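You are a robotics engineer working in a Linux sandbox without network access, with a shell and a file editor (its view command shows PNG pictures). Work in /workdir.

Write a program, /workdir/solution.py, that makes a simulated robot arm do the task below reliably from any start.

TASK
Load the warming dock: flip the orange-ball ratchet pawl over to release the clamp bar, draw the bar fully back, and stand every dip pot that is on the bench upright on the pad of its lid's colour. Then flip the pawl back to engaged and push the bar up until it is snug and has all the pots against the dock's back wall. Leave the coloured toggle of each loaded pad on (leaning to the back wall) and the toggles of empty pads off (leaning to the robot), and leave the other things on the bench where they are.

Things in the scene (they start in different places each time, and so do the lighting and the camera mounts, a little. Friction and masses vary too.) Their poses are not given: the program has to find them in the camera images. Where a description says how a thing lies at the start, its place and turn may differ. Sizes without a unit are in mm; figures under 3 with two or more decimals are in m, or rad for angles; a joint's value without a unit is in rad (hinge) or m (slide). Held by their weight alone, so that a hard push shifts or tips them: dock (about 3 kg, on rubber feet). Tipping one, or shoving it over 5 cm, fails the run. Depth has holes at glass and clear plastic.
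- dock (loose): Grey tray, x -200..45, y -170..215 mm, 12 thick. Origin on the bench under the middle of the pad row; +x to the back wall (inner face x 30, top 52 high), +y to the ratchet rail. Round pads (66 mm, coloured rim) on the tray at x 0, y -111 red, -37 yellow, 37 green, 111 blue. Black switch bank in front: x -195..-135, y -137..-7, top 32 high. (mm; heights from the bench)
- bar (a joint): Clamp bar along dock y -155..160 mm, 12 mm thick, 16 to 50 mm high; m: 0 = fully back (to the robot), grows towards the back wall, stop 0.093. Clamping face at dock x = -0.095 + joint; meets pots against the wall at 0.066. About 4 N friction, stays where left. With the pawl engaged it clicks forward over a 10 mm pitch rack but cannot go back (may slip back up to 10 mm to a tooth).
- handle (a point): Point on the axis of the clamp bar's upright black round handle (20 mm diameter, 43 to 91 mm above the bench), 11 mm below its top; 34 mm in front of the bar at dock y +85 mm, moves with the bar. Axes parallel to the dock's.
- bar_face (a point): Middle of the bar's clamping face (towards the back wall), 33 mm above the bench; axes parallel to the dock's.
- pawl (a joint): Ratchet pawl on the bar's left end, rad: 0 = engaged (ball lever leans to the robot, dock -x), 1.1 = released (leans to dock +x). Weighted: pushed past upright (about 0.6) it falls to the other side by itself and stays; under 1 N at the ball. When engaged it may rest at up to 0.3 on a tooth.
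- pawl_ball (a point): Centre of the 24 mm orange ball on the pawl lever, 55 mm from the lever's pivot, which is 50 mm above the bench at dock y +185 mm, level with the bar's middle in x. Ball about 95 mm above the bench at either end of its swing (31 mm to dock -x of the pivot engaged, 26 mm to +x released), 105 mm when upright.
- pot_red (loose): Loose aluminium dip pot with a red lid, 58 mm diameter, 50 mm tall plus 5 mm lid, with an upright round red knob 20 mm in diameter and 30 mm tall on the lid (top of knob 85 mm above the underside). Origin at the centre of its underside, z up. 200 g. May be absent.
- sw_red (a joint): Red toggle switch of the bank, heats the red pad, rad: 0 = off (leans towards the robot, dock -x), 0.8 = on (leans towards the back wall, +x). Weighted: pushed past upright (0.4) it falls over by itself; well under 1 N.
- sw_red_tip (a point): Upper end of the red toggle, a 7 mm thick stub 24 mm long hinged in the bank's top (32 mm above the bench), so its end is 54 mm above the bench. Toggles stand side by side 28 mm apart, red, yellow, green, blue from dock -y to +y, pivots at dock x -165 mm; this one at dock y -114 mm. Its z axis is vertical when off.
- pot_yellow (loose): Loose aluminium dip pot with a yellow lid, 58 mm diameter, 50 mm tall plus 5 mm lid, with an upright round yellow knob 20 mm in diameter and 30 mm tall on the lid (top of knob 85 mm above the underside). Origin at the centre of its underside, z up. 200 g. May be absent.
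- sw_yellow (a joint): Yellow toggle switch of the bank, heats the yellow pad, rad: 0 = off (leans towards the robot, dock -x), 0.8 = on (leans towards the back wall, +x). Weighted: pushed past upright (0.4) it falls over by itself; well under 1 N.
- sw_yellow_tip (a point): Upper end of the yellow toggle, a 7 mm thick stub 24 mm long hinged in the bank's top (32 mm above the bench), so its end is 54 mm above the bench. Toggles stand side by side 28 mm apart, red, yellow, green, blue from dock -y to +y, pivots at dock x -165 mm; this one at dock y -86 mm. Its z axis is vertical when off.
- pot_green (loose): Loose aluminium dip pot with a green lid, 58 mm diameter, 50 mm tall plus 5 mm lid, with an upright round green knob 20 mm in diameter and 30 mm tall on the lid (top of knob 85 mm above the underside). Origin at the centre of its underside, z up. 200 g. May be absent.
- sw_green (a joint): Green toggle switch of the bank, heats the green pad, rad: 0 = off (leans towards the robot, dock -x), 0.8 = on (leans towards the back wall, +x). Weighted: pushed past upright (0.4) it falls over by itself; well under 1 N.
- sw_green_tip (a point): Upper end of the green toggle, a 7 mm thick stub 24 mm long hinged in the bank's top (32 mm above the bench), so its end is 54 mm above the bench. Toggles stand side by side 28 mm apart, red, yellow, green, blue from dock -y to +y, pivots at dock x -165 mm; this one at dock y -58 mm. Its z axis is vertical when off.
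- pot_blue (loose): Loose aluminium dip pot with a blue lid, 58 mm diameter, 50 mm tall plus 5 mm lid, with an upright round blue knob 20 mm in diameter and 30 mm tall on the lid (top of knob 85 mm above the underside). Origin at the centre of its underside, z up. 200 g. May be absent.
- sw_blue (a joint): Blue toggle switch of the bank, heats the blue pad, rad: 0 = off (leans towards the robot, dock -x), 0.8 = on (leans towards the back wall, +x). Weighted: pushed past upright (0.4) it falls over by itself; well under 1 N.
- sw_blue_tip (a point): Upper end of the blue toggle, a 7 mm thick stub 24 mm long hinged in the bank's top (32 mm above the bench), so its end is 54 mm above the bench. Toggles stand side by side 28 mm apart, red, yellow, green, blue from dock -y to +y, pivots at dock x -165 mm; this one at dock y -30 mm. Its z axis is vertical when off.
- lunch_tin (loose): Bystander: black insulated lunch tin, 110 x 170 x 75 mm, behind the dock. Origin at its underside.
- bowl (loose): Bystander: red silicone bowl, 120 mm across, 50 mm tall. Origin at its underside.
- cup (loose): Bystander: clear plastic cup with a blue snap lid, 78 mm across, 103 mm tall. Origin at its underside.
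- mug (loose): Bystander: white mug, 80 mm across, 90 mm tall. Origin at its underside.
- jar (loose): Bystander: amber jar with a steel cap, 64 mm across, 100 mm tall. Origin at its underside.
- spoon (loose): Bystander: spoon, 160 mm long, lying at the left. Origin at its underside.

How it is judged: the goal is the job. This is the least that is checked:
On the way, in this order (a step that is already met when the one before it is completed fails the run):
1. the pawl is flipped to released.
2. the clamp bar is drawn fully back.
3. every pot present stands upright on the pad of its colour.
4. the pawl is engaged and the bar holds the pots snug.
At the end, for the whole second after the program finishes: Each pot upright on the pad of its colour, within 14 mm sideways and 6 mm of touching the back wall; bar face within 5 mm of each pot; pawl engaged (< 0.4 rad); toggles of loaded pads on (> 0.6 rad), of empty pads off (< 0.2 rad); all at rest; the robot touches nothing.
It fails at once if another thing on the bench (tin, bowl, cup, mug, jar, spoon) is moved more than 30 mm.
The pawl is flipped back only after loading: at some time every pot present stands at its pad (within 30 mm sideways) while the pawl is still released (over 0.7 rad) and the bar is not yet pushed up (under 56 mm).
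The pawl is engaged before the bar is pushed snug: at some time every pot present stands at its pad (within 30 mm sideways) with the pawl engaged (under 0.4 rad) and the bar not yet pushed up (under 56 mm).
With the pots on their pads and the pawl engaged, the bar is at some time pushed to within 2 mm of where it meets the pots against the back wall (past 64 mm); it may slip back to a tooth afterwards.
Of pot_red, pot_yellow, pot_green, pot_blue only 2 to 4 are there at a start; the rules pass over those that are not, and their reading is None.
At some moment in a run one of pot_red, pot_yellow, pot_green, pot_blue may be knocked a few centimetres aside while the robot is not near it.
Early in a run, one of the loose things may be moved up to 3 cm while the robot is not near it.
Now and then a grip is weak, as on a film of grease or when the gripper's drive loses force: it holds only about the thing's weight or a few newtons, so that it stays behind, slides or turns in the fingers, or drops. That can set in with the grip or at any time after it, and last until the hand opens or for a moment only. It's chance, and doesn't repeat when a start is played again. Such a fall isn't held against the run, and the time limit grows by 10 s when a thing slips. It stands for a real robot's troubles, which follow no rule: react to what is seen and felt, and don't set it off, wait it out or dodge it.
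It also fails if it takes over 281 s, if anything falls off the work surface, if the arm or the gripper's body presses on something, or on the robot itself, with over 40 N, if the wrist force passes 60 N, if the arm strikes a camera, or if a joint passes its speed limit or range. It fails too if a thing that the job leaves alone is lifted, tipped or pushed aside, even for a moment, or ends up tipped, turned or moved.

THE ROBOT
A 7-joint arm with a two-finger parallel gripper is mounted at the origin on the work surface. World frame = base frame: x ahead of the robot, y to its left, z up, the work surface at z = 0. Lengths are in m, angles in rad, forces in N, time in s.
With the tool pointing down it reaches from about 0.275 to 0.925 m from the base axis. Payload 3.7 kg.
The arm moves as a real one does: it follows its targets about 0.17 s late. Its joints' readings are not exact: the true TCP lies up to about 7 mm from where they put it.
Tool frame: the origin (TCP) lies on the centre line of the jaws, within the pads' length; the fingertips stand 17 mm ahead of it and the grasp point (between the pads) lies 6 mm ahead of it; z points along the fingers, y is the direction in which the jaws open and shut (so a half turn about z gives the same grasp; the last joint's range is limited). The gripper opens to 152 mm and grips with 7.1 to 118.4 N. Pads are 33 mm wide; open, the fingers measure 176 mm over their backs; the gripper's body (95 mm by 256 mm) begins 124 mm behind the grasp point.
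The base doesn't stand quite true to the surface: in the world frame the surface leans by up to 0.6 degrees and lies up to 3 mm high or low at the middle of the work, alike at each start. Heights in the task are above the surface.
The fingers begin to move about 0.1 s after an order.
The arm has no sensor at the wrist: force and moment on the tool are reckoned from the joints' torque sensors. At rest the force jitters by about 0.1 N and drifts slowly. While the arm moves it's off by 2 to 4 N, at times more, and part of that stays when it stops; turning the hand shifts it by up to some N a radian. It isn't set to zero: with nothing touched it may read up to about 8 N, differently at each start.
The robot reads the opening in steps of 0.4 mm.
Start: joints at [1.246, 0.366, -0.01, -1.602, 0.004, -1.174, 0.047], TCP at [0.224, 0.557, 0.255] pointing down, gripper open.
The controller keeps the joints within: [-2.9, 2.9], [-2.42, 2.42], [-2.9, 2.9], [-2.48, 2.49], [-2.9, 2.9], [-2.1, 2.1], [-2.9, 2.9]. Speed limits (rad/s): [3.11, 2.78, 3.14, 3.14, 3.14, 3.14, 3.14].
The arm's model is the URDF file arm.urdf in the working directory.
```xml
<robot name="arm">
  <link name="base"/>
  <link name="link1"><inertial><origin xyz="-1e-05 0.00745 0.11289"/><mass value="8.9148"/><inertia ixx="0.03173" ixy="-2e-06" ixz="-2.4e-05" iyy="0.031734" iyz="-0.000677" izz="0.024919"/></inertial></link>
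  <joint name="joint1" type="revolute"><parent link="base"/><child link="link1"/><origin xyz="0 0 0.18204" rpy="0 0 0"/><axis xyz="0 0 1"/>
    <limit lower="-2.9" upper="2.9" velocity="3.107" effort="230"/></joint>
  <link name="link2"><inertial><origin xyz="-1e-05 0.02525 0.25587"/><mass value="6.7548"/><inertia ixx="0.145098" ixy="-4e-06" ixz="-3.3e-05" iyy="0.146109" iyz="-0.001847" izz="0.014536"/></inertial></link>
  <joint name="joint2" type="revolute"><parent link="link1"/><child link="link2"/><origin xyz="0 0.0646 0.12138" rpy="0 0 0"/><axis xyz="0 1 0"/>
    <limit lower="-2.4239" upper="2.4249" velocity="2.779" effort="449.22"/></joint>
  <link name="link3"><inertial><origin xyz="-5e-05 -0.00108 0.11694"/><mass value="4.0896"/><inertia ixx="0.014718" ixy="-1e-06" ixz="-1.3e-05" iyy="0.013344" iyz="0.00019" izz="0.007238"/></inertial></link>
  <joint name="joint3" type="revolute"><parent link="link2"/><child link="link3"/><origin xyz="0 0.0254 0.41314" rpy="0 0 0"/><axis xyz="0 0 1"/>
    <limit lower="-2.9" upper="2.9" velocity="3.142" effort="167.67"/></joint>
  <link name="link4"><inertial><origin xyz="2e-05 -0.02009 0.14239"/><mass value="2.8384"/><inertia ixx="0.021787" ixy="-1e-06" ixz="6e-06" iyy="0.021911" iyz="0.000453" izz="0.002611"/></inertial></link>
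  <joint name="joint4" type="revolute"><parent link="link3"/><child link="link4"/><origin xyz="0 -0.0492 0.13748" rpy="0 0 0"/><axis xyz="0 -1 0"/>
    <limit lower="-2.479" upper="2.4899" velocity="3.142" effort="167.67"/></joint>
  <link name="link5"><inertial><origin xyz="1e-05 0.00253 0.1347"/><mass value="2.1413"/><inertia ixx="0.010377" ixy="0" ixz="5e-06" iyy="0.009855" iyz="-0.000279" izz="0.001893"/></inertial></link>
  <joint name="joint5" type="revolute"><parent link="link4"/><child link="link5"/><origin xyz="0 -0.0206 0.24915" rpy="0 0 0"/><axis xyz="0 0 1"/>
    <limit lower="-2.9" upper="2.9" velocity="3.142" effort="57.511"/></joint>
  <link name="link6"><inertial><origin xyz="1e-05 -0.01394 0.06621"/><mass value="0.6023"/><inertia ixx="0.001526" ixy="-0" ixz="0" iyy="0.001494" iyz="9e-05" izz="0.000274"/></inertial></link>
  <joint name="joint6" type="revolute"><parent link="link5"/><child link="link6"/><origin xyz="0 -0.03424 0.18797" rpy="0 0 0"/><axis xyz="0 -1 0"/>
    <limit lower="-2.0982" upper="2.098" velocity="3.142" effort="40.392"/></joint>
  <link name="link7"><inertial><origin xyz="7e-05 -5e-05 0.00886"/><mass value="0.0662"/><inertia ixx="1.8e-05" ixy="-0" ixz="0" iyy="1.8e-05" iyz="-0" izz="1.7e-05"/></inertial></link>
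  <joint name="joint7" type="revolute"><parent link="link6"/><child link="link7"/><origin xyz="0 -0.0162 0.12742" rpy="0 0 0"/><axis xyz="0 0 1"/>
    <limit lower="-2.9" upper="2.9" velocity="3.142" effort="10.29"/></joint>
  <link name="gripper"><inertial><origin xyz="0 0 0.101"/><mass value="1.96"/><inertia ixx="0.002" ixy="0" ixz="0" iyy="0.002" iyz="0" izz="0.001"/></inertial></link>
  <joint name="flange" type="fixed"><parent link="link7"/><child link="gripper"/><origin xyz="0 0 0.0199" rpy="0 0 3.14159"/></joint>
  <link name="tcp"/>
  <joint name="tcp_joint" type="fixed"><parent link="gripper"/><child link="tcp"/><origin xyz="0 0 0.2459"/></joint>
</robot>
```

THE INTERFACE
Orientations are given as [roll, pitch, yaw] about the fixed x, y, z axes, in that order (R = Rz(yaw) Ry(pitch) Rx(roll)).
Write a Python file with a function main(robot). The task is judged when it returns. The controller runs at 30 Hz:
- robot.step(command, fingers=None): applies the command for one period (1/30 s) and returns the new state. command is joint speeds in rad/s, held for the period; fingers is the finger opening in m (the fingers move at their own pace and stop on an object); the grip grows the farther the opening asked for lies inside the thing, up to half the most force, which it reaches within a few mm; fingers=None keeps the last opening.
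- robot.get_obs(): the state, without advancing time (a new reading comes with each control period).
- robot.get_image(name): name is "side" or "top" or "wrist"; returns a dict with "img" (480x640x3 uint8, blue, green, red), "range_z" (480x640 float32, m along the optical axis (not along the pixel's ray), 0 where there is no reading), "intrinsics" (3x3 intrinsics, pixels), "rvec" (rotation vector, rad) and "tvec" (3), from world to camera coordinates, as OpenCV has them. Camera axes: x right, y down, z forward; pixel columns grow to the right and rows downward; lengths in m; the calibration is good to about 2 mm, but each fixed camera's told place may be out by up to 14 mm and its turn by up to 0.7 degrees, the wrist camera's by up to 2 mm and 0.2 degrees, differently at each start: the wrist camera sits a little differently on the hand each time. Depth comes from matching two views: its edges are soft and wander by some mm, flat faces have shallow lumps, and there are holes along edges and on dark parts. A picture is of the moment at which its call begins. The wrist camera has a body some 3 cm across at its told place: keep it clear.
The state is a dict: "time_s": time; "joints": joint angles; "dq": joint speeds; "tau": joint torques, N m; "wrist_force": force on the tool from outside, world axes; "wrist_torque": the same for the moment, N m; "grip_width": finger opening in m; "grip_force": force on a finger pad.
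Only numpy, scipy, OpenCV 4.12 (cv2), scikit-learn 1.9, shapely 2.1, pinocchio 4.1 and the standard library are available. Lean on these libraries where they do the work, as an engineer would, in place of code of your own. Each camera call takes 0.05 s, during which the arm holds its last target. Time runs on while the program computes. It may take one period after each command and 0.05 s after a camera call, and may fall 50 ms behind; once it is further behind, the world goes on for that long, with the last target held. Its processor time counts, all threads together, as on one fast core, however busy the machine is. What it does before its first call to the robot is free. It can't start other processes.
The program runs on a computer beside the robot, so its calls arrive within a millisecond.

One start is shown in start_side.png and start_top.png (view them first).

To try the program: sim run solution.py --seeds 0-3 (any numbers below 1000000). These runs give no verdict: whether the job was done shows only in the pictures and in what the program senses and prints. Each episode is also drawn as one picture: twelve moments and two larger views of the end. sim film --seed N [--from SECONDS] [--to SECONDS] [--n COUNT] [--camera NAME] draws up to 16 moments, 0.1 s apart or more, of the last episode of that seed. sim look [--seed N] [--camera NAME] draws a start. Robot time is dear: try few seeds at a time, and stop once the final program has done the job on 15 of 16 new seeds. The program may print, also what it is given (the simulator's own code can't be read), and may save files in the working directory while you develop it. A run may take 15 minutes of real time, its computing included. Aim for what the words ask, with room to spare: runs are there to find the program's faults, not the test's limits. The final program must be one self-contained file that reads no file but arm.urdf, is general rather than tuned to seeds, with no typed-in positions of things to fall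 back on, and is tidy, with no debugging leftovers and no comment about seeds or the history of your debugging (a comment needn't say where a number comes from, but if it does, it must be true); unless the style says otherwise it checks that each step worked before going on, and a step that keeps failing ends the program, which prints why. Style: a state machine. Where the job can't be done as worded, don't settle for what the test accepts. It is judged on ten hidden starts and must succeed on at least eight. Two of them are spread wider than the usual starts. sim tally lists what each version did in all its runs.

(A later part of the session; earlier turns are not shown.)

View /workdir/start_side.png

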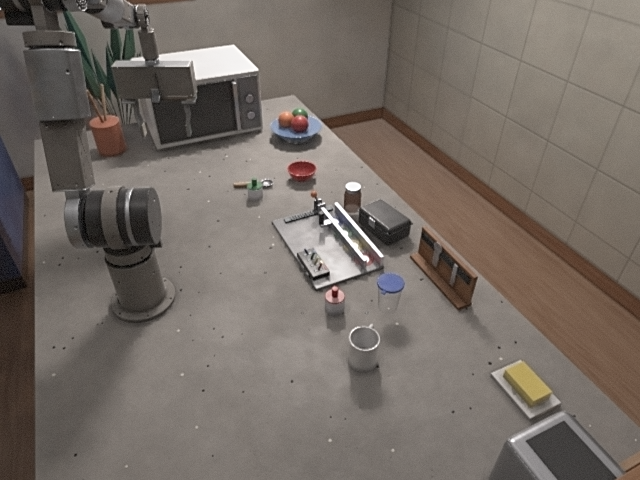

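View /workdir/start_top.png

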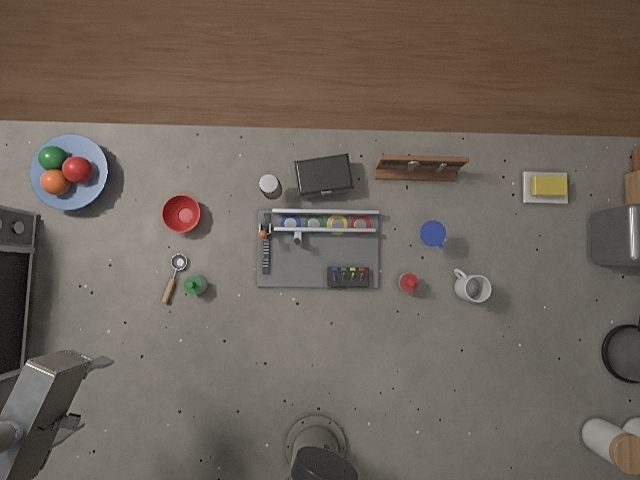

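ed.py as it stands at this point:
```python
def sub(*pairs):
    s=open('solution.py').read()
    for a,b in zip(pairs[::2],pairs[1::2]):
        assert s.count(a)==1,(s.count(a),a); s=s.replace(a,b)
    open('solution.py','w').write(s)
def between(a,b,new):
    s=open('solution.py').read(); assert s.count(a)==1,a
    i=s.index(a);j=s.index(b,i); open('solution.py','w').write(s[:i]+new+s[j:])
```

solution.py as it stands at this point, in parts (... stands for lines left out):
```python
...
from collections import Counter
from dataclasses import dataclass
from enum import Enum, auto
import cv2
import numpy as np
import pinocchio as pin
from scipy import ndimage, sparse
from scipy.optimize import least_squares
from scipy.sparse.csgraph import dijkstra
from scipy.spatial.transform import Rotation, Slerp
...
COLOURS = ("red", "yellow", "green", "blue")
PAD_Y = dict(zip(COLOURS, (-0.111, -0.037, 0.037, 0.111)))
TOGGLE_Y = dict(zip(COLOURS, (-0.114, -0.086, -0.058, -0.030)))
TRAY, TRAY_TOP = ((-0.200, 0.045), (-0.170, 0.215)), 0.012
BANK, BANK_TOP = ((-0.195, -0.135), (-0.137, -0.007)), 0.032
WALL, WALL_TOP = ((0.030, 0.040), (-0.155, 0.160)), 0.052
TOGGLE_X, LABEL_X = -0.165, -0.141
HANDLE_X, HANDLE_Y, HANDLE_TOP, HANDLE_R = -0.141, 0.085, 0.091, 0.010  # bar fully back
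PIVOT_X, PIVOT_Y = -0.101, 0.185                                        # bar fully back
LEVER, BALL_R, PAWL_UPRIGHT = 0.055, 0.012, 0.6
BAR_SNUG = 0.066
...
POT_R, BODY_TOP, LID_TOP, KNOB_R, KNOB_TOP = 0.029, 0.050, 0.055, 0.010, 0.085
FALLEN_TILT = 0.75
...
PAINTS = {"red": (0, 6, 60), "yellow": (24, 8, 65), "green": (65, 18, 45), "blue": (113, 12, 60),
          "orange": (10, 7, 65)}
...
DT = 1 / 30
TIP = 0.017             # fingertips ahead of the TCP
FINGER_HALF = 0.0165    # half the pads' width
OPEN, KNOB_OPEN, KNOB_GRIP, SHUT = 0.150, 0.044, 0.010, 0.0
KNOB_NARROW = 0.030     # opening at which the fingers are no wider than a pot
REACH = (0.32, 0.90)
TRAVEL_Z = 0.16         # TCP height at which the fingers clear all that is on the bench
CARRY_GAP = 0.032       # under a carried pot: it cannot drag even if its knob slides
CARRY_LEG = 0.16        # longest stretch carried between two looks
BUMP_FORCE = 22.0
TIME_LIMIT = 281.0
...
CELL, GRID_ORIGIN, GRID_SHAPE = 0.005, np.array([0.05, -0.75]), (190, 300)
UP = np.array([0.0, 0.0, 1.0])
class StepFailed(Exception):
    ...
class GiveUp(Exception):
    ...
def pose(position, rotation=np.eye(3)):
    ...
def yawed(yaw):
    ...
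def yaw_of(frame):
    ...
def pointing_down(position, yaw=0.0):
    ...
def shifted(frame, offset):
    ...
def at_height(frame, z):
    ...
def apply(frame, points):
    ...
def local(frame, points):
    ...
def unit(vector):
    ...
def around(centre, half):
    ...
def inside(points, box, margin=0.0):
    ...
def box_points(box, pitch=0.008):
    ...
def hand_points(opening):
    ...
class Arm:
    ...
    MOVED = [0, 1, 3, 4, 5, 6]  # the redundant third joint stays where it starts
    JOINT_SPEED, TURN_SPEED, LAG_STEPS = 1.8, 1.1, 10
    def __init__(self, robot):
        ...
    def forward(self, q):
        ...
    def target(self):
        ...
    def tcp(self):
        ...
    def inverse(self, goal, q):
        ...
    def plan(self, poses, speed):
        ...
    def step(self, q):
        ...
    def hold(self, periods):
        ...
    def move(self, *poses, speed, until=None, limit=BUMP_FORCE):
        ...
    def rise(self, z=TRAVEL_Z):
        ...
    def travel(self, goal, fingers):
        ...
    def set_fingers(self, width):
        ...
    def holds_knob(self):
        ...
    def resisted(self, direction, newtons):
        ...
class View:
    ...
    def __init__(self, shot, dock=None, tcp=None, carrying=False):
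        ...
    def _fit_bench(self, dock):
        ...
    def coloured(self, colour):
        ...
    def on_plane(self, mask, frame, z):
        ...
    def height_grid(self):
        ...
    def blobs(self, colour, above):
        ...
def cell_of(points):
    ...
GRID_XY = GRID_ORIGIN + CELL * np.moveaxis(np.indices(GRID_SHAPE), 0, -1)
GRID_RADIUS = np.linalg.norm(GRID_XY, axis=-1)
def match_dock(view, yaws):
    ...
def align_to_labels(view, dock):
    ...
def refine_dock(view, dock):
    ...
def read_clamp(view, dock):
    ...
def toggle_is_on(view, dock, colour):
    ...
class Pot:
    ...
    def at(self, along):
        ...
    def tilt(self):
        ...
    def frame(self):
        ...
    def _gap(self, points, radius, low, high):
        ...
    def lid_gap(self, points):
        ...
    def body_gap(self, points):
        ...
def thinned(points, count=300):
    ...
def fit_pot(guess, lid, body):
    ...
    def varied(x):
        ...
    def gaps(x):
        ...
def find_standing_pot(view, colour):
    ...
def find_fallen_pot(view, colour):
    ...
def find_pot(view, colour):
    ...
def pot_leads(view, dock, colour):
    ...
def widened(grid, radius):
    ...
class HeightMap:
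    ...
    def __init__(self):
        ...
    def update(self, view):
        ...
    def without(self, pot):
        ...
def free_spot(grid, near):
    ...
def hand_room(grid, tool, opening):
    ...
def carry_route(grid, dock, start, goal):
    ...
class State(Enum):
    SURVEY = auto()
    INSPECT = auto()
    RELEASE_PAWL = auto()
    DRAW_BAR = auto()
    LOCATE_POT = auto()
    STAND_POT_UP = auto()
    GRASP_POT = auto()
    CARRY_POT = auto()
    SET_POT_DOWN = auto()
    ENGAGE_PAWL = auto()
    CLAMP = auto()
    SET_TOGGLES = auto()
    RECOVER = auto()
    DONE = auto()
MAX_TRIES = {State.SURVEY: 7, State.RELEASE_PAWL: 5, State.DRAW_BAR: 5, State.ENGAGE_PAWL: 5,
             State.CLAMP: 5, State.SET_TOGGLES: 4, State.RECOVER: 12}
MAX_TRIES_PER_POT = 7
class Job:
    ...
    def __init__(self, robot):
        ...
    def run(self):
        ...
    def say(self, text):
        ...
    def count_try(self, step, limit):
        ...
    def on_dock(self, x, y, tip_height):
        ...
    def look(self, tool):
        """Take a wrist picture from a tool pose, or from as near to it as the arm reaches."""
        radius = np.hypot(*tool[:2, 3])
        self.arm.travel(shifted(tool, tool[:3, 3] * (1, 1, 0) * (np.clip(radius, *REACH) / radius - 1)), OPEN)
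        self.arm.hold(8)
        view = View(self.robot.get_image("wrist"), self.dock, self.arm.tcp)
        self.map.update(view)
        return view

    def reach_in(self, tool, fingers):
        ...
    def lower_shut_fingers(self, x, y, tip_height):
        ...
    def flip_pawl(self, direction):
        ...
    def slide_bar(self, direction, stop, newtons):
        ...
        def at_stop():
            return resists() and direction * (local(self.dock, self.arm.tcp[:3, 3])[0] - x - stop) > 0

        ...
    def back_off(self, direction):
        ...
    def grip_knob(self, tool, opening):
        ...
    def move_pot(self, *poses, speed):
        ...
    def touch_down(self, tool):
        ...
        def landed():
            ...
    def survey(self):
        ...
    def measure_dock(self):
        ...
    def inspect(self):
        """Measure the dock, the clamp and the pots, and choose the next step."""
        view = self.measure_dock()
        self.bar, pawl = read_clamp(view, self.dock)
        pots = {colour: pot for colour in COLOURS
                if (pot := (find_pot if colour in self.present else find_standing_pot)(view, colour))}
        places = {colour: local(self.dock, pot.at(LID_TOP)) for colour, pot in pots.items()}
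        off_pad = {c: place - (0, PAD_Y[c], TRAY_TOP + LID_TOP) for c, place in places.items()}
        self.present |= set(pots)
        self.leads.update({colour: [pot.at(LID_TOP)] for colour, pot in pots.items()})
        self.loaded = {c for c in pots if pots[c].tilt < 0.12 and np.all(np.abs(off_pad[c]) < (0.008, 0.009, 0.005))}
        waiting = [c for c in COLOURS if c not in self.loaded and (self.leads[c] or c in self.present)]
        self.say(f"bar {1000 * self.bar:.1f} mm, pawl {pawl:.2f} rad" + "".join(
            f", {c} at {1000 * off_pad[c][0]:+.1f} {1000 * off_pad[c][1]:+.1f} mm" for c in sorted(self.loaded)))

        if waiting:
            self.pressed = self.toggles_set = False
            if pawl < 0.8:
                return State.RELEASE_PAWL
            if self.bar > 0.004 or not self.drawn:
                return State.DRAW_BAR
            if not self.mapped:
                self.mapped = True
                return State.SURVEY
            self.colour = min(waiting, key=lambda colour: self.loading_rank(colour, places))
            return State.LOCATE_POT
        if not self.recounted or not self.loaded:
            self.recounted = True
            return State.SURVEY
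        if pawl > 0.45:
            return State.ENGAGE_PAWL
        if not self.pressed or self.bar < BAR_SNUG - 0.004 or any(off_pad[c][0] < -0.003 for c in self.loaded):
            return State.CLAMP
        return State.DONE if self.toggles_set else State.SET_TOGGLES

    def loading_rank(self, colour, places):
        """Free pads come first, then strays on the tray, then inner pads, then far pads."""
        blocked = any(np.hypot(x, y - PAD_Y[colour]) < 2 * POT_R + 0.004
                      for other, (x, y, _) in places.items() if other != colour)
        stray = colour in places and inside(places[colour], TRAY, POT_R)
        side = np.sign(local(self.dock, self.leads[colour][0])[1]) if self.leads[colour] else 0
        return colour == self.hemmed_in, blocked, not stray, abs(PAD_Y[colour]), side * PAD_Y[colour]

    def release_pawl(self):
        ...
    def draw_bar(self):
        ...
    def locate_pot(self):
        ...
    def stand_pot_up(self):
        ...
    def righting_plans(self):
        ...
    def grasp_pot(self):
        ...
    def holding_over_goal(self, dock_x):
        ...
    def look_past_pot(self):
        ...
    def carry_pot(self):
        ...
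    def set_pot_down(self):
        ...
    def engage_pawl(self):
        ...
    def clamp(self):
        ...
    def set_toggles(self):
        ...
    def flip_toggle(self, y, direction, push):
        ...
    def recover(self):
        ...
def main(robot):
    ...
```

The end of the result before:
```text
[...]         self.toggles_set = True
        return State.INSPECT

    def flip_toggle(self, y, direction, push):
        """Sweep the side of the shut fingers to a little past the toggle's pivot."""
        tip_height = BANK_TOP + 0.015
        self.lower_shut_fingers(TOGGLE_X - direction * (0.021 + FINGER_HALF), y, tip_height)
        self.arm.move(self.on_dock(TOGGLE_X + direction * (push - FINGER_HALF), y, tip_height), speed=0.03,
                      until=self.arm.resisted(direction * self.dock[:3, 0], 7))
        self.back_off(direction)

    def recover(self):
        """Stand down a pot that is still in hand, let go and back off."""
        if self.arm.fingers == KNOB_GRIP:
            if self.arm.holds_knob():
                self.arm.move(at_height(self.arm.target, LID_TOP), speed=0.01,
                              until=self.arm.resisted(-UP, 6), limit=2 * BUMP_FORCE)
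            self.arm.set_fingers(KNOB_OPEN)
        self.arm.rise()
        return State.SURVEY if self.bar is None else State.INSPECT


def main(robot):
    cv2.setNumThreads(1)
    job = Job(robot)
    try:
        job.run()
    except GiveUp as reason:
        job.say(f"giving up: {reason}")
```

```bash
cd /workdir; python3 - <<'E'
from ed import *
sub("- x - stop) > 0\n","- x - stop) > 0.0015\n",
'''        if not self.pressed or self.bar < BAR_SNUG - 0.004 or any(off_pad[c][0] < -0.003 for c in self.loaded):
''','''        snug = self.bar > BAR_SNUG - 0.0007 and all(off_pad[c][0] > -0.002 for c in self.loaded)
        if not (self.pressed and snug):
''','''        self.loaded = {c for c in pots if pots[c].tilt < 0.12 and np.all''','''        self.loaded = {c for c in pots
                       if pots[c].tilt < 0.12 and np.all''',
'''        self.arm.travel(shifted(tool, tool[:3, 3] * (1, 1, 0) * (np.clip(radius, *REACH) / radius - 1)), OPEN)
''','''        into_reach = tool[:3, 3] * (1, 1, 0) * (np.clip(radius, *REACH) / radius - 1)
        self.arm.travel(shifted(tool, into_reach), OPEN)
''','"""Free pads come first, then strays on the tray, then inner pads, then far pads."""','"""Lowest goes first: not hemmed in, pad free, astray on the tray, inner pad, far pad."""')
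E
sim run solution.py --seeds 1000-1003; sim run solution.py --seeds 1004-1007
```

```text
seed 1000: ran (182.16 s, 3.62 s of it while the program computed)
  peaks (forces smoothed over 0.04 s; joint_speed as a share of its limit): {'wrist_N': 35.05, 'joint_speed': 0.36}
  printed:
       0.0 s  on the bench: red, yellow, green, blue
       3.4 s  bar 81.2 mm, pawl 0.15 rad
      11.6 s  bar 82.3 mm, pawl 1.08 rad
      25.3 s  bar 0.9 mm, pawl 1.08 rad
      28.0 s  on the bench: red, yellow, green, blue
      31.2 s  bar 1.0 mm, pawl 1.09 rad
      50.3 s  bar 1.6 mm, pawl 1.08 rad, yellow at -0.3 +1.2 mm
      71.4 s  bar 1.6 mm, pawl 1.08 rad, green at -0.3 +1.0 mm, yellow at -0.4 +1.2 mm
      93.3 s  bar 1.7 mm, pawl 1.08 rad, green at -0.1 +0.8 mm, red at +0.5 +1.2 mm, yellow at -0.4 +1.0 mm
     112.2 s  bar 1.1 mm, pawl 1.09 rad, blue at -0.7 +0.5 mm, green at -0.5 +1.0 mm, red at +0.7 +1.6 mm, yellow at -0.6 +1.3 mm
     115.0 s  on the bench: no pots
     118.2 s  bar 1.1 mm, pawl 1.08 rad, blue at -0.8 +0.2 mm, green at -0.5 +0.7 mm, red at +0.5 +1.7 mm, yellow at -0.5 +1.0 mm
     126.5 s  bar 1.3 mm, pawl 0.13 rad, blue at -0.8 +0.5 mm, green at -0.3 +0.7 mm, red at +0.7 +1.5 mm, yellow at -0.4 +1.0 mm
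     136.4 s  CLAMP failed: the hand met an unexpected force
     139.0 s  bar 67.0 mm, pawl 0.08 rad, blue at +0.5 +1.2 mm, green at +1.1 +1.0 mm, red at +0.9 +1.4 mm, yellow at +0.8 +1.4 mm
     146.8 s  CLAMP failed: the hand met an unexpected force
     149.4 s  bar 67.7 mm, pawl 0.07 rad, blue at +0.9 +0.7 mm, green at +1.1 +0.9 mm, red at +1.1 +1.3 mm, yellow at +1.2 +1.1 mm
     157.1 s  CLAMP failed: the hand met an unexpected force
     159.7 s  bar 67.2 mm, pawl 0.08 rad, blue at +0.7 +1.0 mm, green at +1.2 +0.8 mm, red at +1.0 +1.4 mm, yellow at +1.2 +1.2 mm
     167.7 s  CLAMP failed: the hand met an unexpected force
     170.3 s  bar 67.1 mm, pawl 0.08 rad, blue at +0.8 +1.2 mm, green at +0.9 +1.0 mm, red at +0.8 +1.3 mm, yellow at +1.0 +1.2 mm
     178.1 s  CLAMP failed: the hand met an unexpected force
     180.7 s  bar 67.2 mm, pawl 0.07 rad, blue at +0.8 +1.3 mm, green at +1.3 +0.9 mm, red at +1.2 +1.4 mm, yellow at +1.1 +1.5 mm
     180.7 s  giving up: CLAMP has not worked in 5 tries
seed 1001: ran (214.37 s, 3.88 s of it while the program computed)
  peaks (forces smoothed over 0.04 s; joint_speed as a share of its limit): {'wrist_N': 22.4, 'joint_speed': 0.24}
  printed:
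       0.0 s  on the bench: red, yellow, green, blue
       3.5 s  bar 74.4 mm, pawl 0.21 rad
      11.8 s  bar 74.3 mm, pawl 1.10 rad
      24.9 s  bar 1.0 mm, pawl 1.08 rad
      27.7 s  on the bench: red, yellow, green, blue
      31.1 s  bar 0.8 mm, pawl 1.10 rad
      51.5 s  bar 1.0 mm, pawl 1.08 rad, yellow at -1.3 +0.1 mm
      63.5 s  the green pad is blocked
      72.2 s  bar 1.2 mm, pawl 1.08 rad
      88.8 s  bar 0.9 mm, pawl 1.07 rad, yellow at -0.9 +0.7 mm
     108.3 s  bar 1.1 mm, pawl 1.09 rad, green at -1.2 -0.3 mm, yellow at -0.8 +0.6 mm
     137.7 s  bar 1.0 mm, pawl 1.08 rad, blue at -1.6 -0.2 mm, green at -1.1 -0.8 mm, yellow at -0.8 +0.2 mm
     158.2 s  bar 1.0 mm, pawl 1.09 rad, blue at -1.5 -0.2 mm, green at -0.8 -0.9 mm, red at -0.2 +1.1 mm, yellow at -0.9 +0.2 mm
     161.0 s  on the bench: no pots
     164.4 s  bar 1.1 mm, pawl 1.08 rad, blue at -1.5 -0.4 mm, green at -1.3 -0.3 mm, red at -0.3 +1.4 mm, yellow at -1.0 +0.3 mm
     172.8 s  bar 1.3 mm, pawl 0.11 rad, blue at -1.5 -0.3 mm, green at -1.3 -0.6 mm, red at -0.2 +1.2 mm, yellow at -1.0 +0.1 mm
     186.1 s  bar 67.3 mm, pawl 0.08 rad, blue at +0.6 -0.1 mm, green at +1.0 -0.3 mm, red at +0.5 +1.1 mm, yellow at +0.5 +0.5 mm
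     187.9 s  toggles to flip: yellow, green, blue
     210.4 s  toggles to flip: none
     212.9 s  bar 67.3 mm, pawl 0.09 rad, blue at +1.1 +0.2 mm, green at +1.0 -0.1 mm, red at +0.3 +0.8 mm, yellow at +0.4 +0.5 mm
     212.9 s  done: blue, green, red, yellow loaded, clamped and switched on
seed 1002: ran (148.43 s, 2.75 s of it while the program computed)
  peaks (forces smoothed over 0.04 s; joint_speed as a share of its limit): {'wrist_N': 16.78, 'joint_speed': 0.24}
  printed:
       0.0 s  on the bench: red, yellow, green
       3.4 s  bar 77.7 mm, pawl 0.11 rad
      11.6 s  bar 78.7 mm, pawl 1.08 rad
      24.6 s  bar 0.8 mm, pawl 1.08 rad
      27.4 s  on the bench: red, yellow, green
      30.8 s  bar 1.2 mm, pawl 1.07 rad
      51.3 s  bar 0.5 mm, pawl 1.08 rad, yellow at -0.9 +1.4 mm
      72.6 s  bar 0.8 mm, pawl 1.07 rad, green at -1.1 +1.1 mm, yellow at -0.5 +1.3 mm
     101.5 s  bar 0.7 mm, pawl 1.08 rad, green at -1.1 +1.1 mm, red at -2.0 +1.8 mm, yellow at -0.6 +1.3 mm
     104.3 s  on the bench: no pots
     107.6 s  bar 0.9 mm, pawl 1.08 rad, green at -1.2 +1.2 mm, red at -2.5 +1.7 mm, yellow at -0.9 +1.5 mm
     115.9 s  bar 1.0 mm, pawl 0.13 rad, green at -1.2 +1.2 mm, red at -2.2 +1.6 mm, yellow at -1.0 +1.4 mm
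     128.6 s  bar 67.5 mm, pawl 0.08 rad, green at +0.8 +1.2 mm, red at +0.7 +1.4 mm, yellow at +0.7 +1.2 mm
     130.4 s  toggles to flip: red, yellow
     145.3 s  toggles to flip: none
     146.9 s  bar 67.3 mm, pawl 0.08 rad, green at +0.7 +1.4 mm, red at +0.7 +1.6 mm, yellow at +0.8 +1.7 mm
     146.9 s  done: green, red, yellow loaded, clamped and switched on
seed 1003: ran (132.97 s, 2.91 s of it while the program computed)
  peaks (forces smoothed over 0.04 s; joint_speed as a share of its limit): {'wrist_N': 16.07, 'joint_speed': 0.26}
  printed:
       0.0 s  on the bench: red, green
       3.6 s  bar 84.4 mm, pawl 0.22 rad
      11.9 s  bar 84.9 mm, pawl 1.08 rad
      25.3 s  bar 1.6 mm, pawl 1.07 rad
      28.2 s  on the bench: red, green
      31.7 s  bar 1.0 mm, pawl 1.08 rad
      52.2 s  bar 1.7 mm, pawl 1.07 rad, green at -0.8 +0.4 mm
      78.8 s  bar 1.2 mm, pawl 1.08 rad, green at -1.3 +0.4 mm, red at +0.3 +2.9 mm
      81.7 s  on the bench: no pots
      85.2 s  bar 1.8 mm, pawl 1.07 rad, green at -1.5 +0.1 mm, red at -0.1 +2.7 mm
      93.4 s  bar 1.6 mm, pawl 0.11 rad, green at -1.2 +0.5 mm, red at +0.3 +3.0 mm
     106.1 s  bar 67.6 mm, pawl 0.09 rad, green at +0.8 +0.4 mm, red at +0.5 +2.6 mm
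     107.9 s  toggles to flip: red, yellow, blue
     129.9 s  toggles to flip: none
     131.5 s  bar 67.7 mm, pawl 0.09 rad, green at +1.1 +0.1 mm, red at +0.4 +2.5 mm
     131.5 s  done: green, red loaded, clamped and switched on
seed 1000 drawn, picture: /workdir/pics/film_47_1000.png
seed 1001 drawn, picture: /workdir/pics/film_47_1001.png
seed 1002 drawn, picture: /workdir/pics/film_47_1002.png
seed 1003 drawn, picture: /workdir/pics/film_47_1003.png
4 run
seed 1004: ran (173.75 s, 2.88 s of it while the program computed)
  peaks (forces smoothed over 0.04 s; joint_speed as a share of its limit): {'wrist_N': 21.95, 'joint_speed': 0.24}
  printed:
       0.0 s  on the bench: red, yellow, green, blue
       3.4 s  bar 82.3 mm, pawl 0.20 rad
      11.8 s  bar 82.8 mm, pawl 1.09 rad
      25.0 s  bar 1.8 mm, pawl 1.07 rad
      27.9 s  on the bench: red, yellow, green, blue
      31.2 s  bar 2.0 mm, pawl 1.07 rad
      51.7 s  bar 1.9 mm, pawl 1.07 rad, yellow at -0.6 +1.7 mm
      72.3 s  bar 2.0 mm, pawl 1.08 rad, green at -1.5 +0.0 mm, yellow at -0.4 +1.1 mm
      83.0 s  the red pot has slid 6 mm in the fingers
      98.8 s  bar 1.8 mm, pawl 1.08 rad, green at -1.7 +0.1 mm, red at -2.1 +1.5 mm, yellow at -0.3 +1.4 mm
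     126.6 s  bar 2.1 mm, pawl 1.06 rad, blue at -1.3 -0.0 mm, green at -1.5 +0.3 mm, red at -1.9 +1.4 mm, yellow at -0.4 +1.3 mm
     129.4 s  on the bench: yellow
     132.8 s  bar 1.9 mm, pawl 1.06 rad, blue at -1.4 +0.2 mm, green at -1.7 +0.4 mm, red at -1.7 +1.7 mm, yellow at -0.5 +1.8 mm
     141.0 s  bar 1.6 mm, pawl 0.13 rad, blue at -1.6 +0.3 mm, green at -1.7 +0.5 mm, red at -1.7 +1.5 mm, yellow at -0.5 +1.6 mm
     153.9 s  bar 67.2 mm, pawl 0.08 rad, blue at +1.2 +0.4 mm, green at +0.6 +0.7 mm, red at +0.9 +1.5 mm, yellow at +0.9 +1.7 mm
     155.7 s  toggles to flip: red, green
     170.6 s  toggles to flip: none
     172.3 s  bar 67.1 mm, pawl 0.10 rad, blue at +1.7 -0.1 mm, green at +1.3 -0.2 mm, red at +0.4 +1.0 mm, yellow at +0.7 +1.4 mm
     172.3 s  done: blue, green, red, yellow loaded, clamped and switched on
seed 1005: ran (182.51 s, 3.49 s of it while the program computed)
  peaks (forces smoothed over 0.04 s; joint_speed as a share of its limit): {'wrist_N': 33.77, 'joint_speed': 0.26}
  printed:
       0.0 s  on the bench: red, yellow, green, blue
       4.9 s  bar 85.3 mm, pawl 0.22 rad
      13.2 s  bar 85.5 mm, pawl 1.10 rad
      26.4 s  bar 1.8 mm, pawl 1.07 rad
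      29.3 s  on the bench: red, yellow, green, blue
      32.7 s  bar 1.7 mm, pawl 1.06 rad
      53.8 s  bar 1.2 mm, pawl 1.08 rad, yellow at -1.2 +1.6 mm
      74.1 s  bar 1.7 mm, pawl 1.07 rad, green at -0.8 -0.1 mm, yellow at -0.8 +1.7 mm
      91.8 s  bar 1.0 mm, pawl 1.09 rad, green at -1.1 +0.1 mm, red at -0.5 +2.7 mm, yellow at -1.4 +1.8 mm
     113.0 s  bar 2.0 mm, pawl 1.08 rad, blue at -0.4 -0.4 mm, green at -0.6 -0.6 mm, red at -0.7 +2.3 mm, yellow at -0.9 +1.4 mm
     115.9 s  on the bench: no pots
     119.3 s  bar 2.0 mm, pawl 1.07 rad, blue at -0.8 -0.0 mm, green at -1.1 -0.3 mm, red at -0.4 +2.3 mm, yellow at -1.5 +1.8 mm
     127.6 s  bar 1.4 mm, pawl 0.12 rad, blue at -1.0 +0.3 mm, green at -1.1 +0.2 mm, red at -0.2 +3.0 mm, yellow at -1.1 +2.0 mm
     137.1 s  CLAMP failed: the hand met an unexpected force
     139.7 s  bar 67.9 mm, pawl 0.08 rad, blue at +0.9 +0.6 mm, green at +0.8 +0.2 mm, red at +0.7 +2.3 mm, yellow at +0.8 +1.7 mm
     147.4 s  CLAMP failed: the hand met an unexpected force
     150.1 s  bar 67.5 mm, pawl 0.09 rad, blue at +0.8 -0.2 mm, green at +0.6 -0.0 mm, red at +0.5 +2.1 mm, yellow at +0.4 +1.7 mm
     157.8 s  CLAMP failed: the hand met an unexpected force
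     160.4 s  bar 67.5 mm, pawl 0.08 rad, blue at +0.7 +0.1 mm, green at +0.9 +0.1 mm, red at +0.5 +2.6 mm, yellow at +0.8 +1.8 mm
     168.1 s  CLAMP failed: the hand met an unexpected force
     170.7 s  bar 67.3 mm, pawl 0.09 rad, blue at +1.1 +0.2 mm, green at +0.9 -0.3 mm, red at +0.6 +2.6 mm, yellow at +0.8 +1.8 mm
     178.4 s  CLAMP failed: the hand met an unexpected force
     181.0 s  bar 67.5 mm, pawl 0.08 rad, blue at +0.6 -0.2 mm, green at +0.8 -0.1 mm, red at +0.4 +2.6 mm, yellow at +0.2 +1.4 mm
     181.0 s  giving up: CLAMP has not worked in 5 tries
seed 1006: ran (155.64 s, 3.04 s of it while the program computed)
  peaks (forces smoothed over 0.04 s; joint_speed as a share of its limit): {'wrist_N': 35.25, 'joint_speed': 0.24}
  printed:
       0.0 s  on the bench: yellow, blue
       3.4 s  bar 85.4 mm, pawl 0.22 rad
      11.7 s  bar 85.2 mm, pawl 1.09 rad
      25.0 s  bar 0.6 mm, pawl 1.08 rad
      27.8 s  on the bench: yellow, blue
      31.2 s  bar 1.0 mm, pawl 1.08 rad
      57.0 s  bar 1.5 mm, pawl 1.08 rad, yellow at +0.6 +2.6 mm
      85.9 s  bar 0.7 mm, pawl 1.09 rad, blue at -0.7 -0.3 mm, yellow at +0.4 +2.9 mm
      88.7 s  on the bench: no pots
      92.0 s  bar 1.2 mm, pawl 1.08 rad, blue at -0.7 +0.3 mm, yellow at +0.6 +2.4 mm
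     100.3 s  bar 1.0 mm, pawl 0.13 rad, blue at -0.5 -0.0 mm, yellow at +0.4 +2.2 mm
     110.0 s  CLAMP failed: the hand met an unexpected force
     112.6 s  bar 67.3 mm, pawl 0.08 rad, blue at +0.7 -0.0 mm, yellow at +0.9 +2.5 mm
     120.3 s  CLAMP failed: the hand met an unexpected force
     123.0 s  bar 67.5 mm, pawl 0.07 rad, blue at +0.9 +0.3 mm, yellow at +1.0 +2.5 mm
     130.8 s  CLAMP failed: the hand met an unexpected force
     133.4 s  bar 67.5 mm, pawl 0.08 rad, blue at +0.8 +0.3 mm, yellow at +1.0 +2.5 mm
     141.1 s  CLAMP failed: the hand met an unexpected force
     143.7 s  bar 67.6 mm, pawl 0.07 rad, blue at +0.7 +0.5 mm, yellow at +1.0 +2.5 mm
     151.5 s  CLAMP failed: the hand met an unexpected force
     154.2 s  bar 67.4 mm, pawl 0.07 rad, blue at +1.1 +1.1 mm, yellow at +1.0 +3.0 mm
     154.2 s  giving up: CLAMP has not worked in 5 tries
seed 1007: ran (189.0 s, 3.32 s of it while the program computed)
  peaks (forces smoothed over 0.04 s; joint_speed as a share of its limit): {'wrist_N': 37.63, 'joint_speed': 0.25}
  printed:
       0.0 s  on the bench: red, yellow, green, blue
       4.5 s  bar 82.4 mm, pawl 0.17 rad
      12.7 s  bar 82.4 mm, pawl 1.09 rad
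      25.6 s  bar 1.8 mm, pawl 1.05 rad
      28.1 s  on the bench: red, yellow, green, blue
      31.1 s  bar 1.9 mm, pawl 1.06 rad
      57.3 s  bar 2.2 mm, pawl 1.06 rad, yellow at -0.5 +2.1 mm
      79.0 s  bar 1.8 mm, pawl 1.06 rad, green at -1.2 +1.5 mm, yellow at -0.6 +2.9 mm
      89.7 s  the red pot has slid 8 mm in the fingers
     100.0 s  bar 2.2 mm, pawl 1.06 rad, green at -1.7 +1.3 mm, red at +0.1 +3.6 mm, yellow at -0.5 +2.6 mm
     119.5 s  bar 2.4 mm, pawl 1.06 rad, blue at -0.8 +2.2 mm, green at -1.4 +1.2 mm, red at -0.3 +3.9 mm, yellow at -0.6 +2.6 mm
     122.0 s  on the bench: no pots
     125.1 s  bar 2.1 mm, pawl 1.05 rad, blue at -0.9 +2.2 mm, green at -1.7 +1.6 mm, red at +0.4 +4.3 mm, yellow at -0.7 +2.7 mm
     133.4 s  bar 1.8 mm, pawl 0.12 rad, blue at -0.8 +1.3 mm, green at -1.3 +1.4 mm, red at +0.2 +4.0 mm, yellow at -0.1 +2.0 mm
     143.0 s  CLAMP failed: the hand met an unexpected force
     145.6 s  bar 67.3 mm, pawl 0.08 rad, blue at +0.7 +2.7 mm, green at +0.6 +1.8 mm, red at +1.0 +4.2 mm, yellow at +1.1 +2.6 mm
     153.5 s  CLAMP failed: the hand met an unexpected force
     156.1 s  bar 67.2 mm, pawl 0.09 rad, blue at +1.1 +1.8 mm, green at +0.8 +1.5 mm, red at +0.9 +3.9 mm, yellow at +1.0 +2.1 mm
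     163.9 s  CLAMP failed: the hand met an unexpected force
     166.5 s  bar 67.5 mm, pawl 0.09 rad, blue at +0.7 +2.3 mm, green at +0.6 +1.6 mm, red at +0.9 +4.3 mm, yellow at +1.0 +2.8 mm
     174.5 s  CLAMP failed: the hand met an unexpected force
     177.1 s  bar 67.1 mm, pawl 0.09 rad, blue at +0.5 +2.5 mm, green at +0.3 +1.4 mm, red at +0.8 +4.1 mm, yellow at +0.6 +2.5 mm
     184.9 s  CLAMP failed: the hand met an unexpected force
     187.5 s  bar 66.8 mm, pawl 0.09 rad, blue at +0.5 +2.6 mm, green at +0.3 +1.8 mm, red at +1.3 +4.5 mm, yellow at +1.1 +2.7 mm
     187.5 s  giving up: CLAMP has not worked in 5 tries
seed 1004 drawn, picture: /workdir/pics/film_51_1004.png
seed 1005 drawn, picture: /workdir/pics/film_51_1005.png
seed 1006 drawn, picture: /workdir/pics/film_51_1006.png
seed 1007 drawn, picture: /workdir/pics/film_51_1007.png
4 run
```

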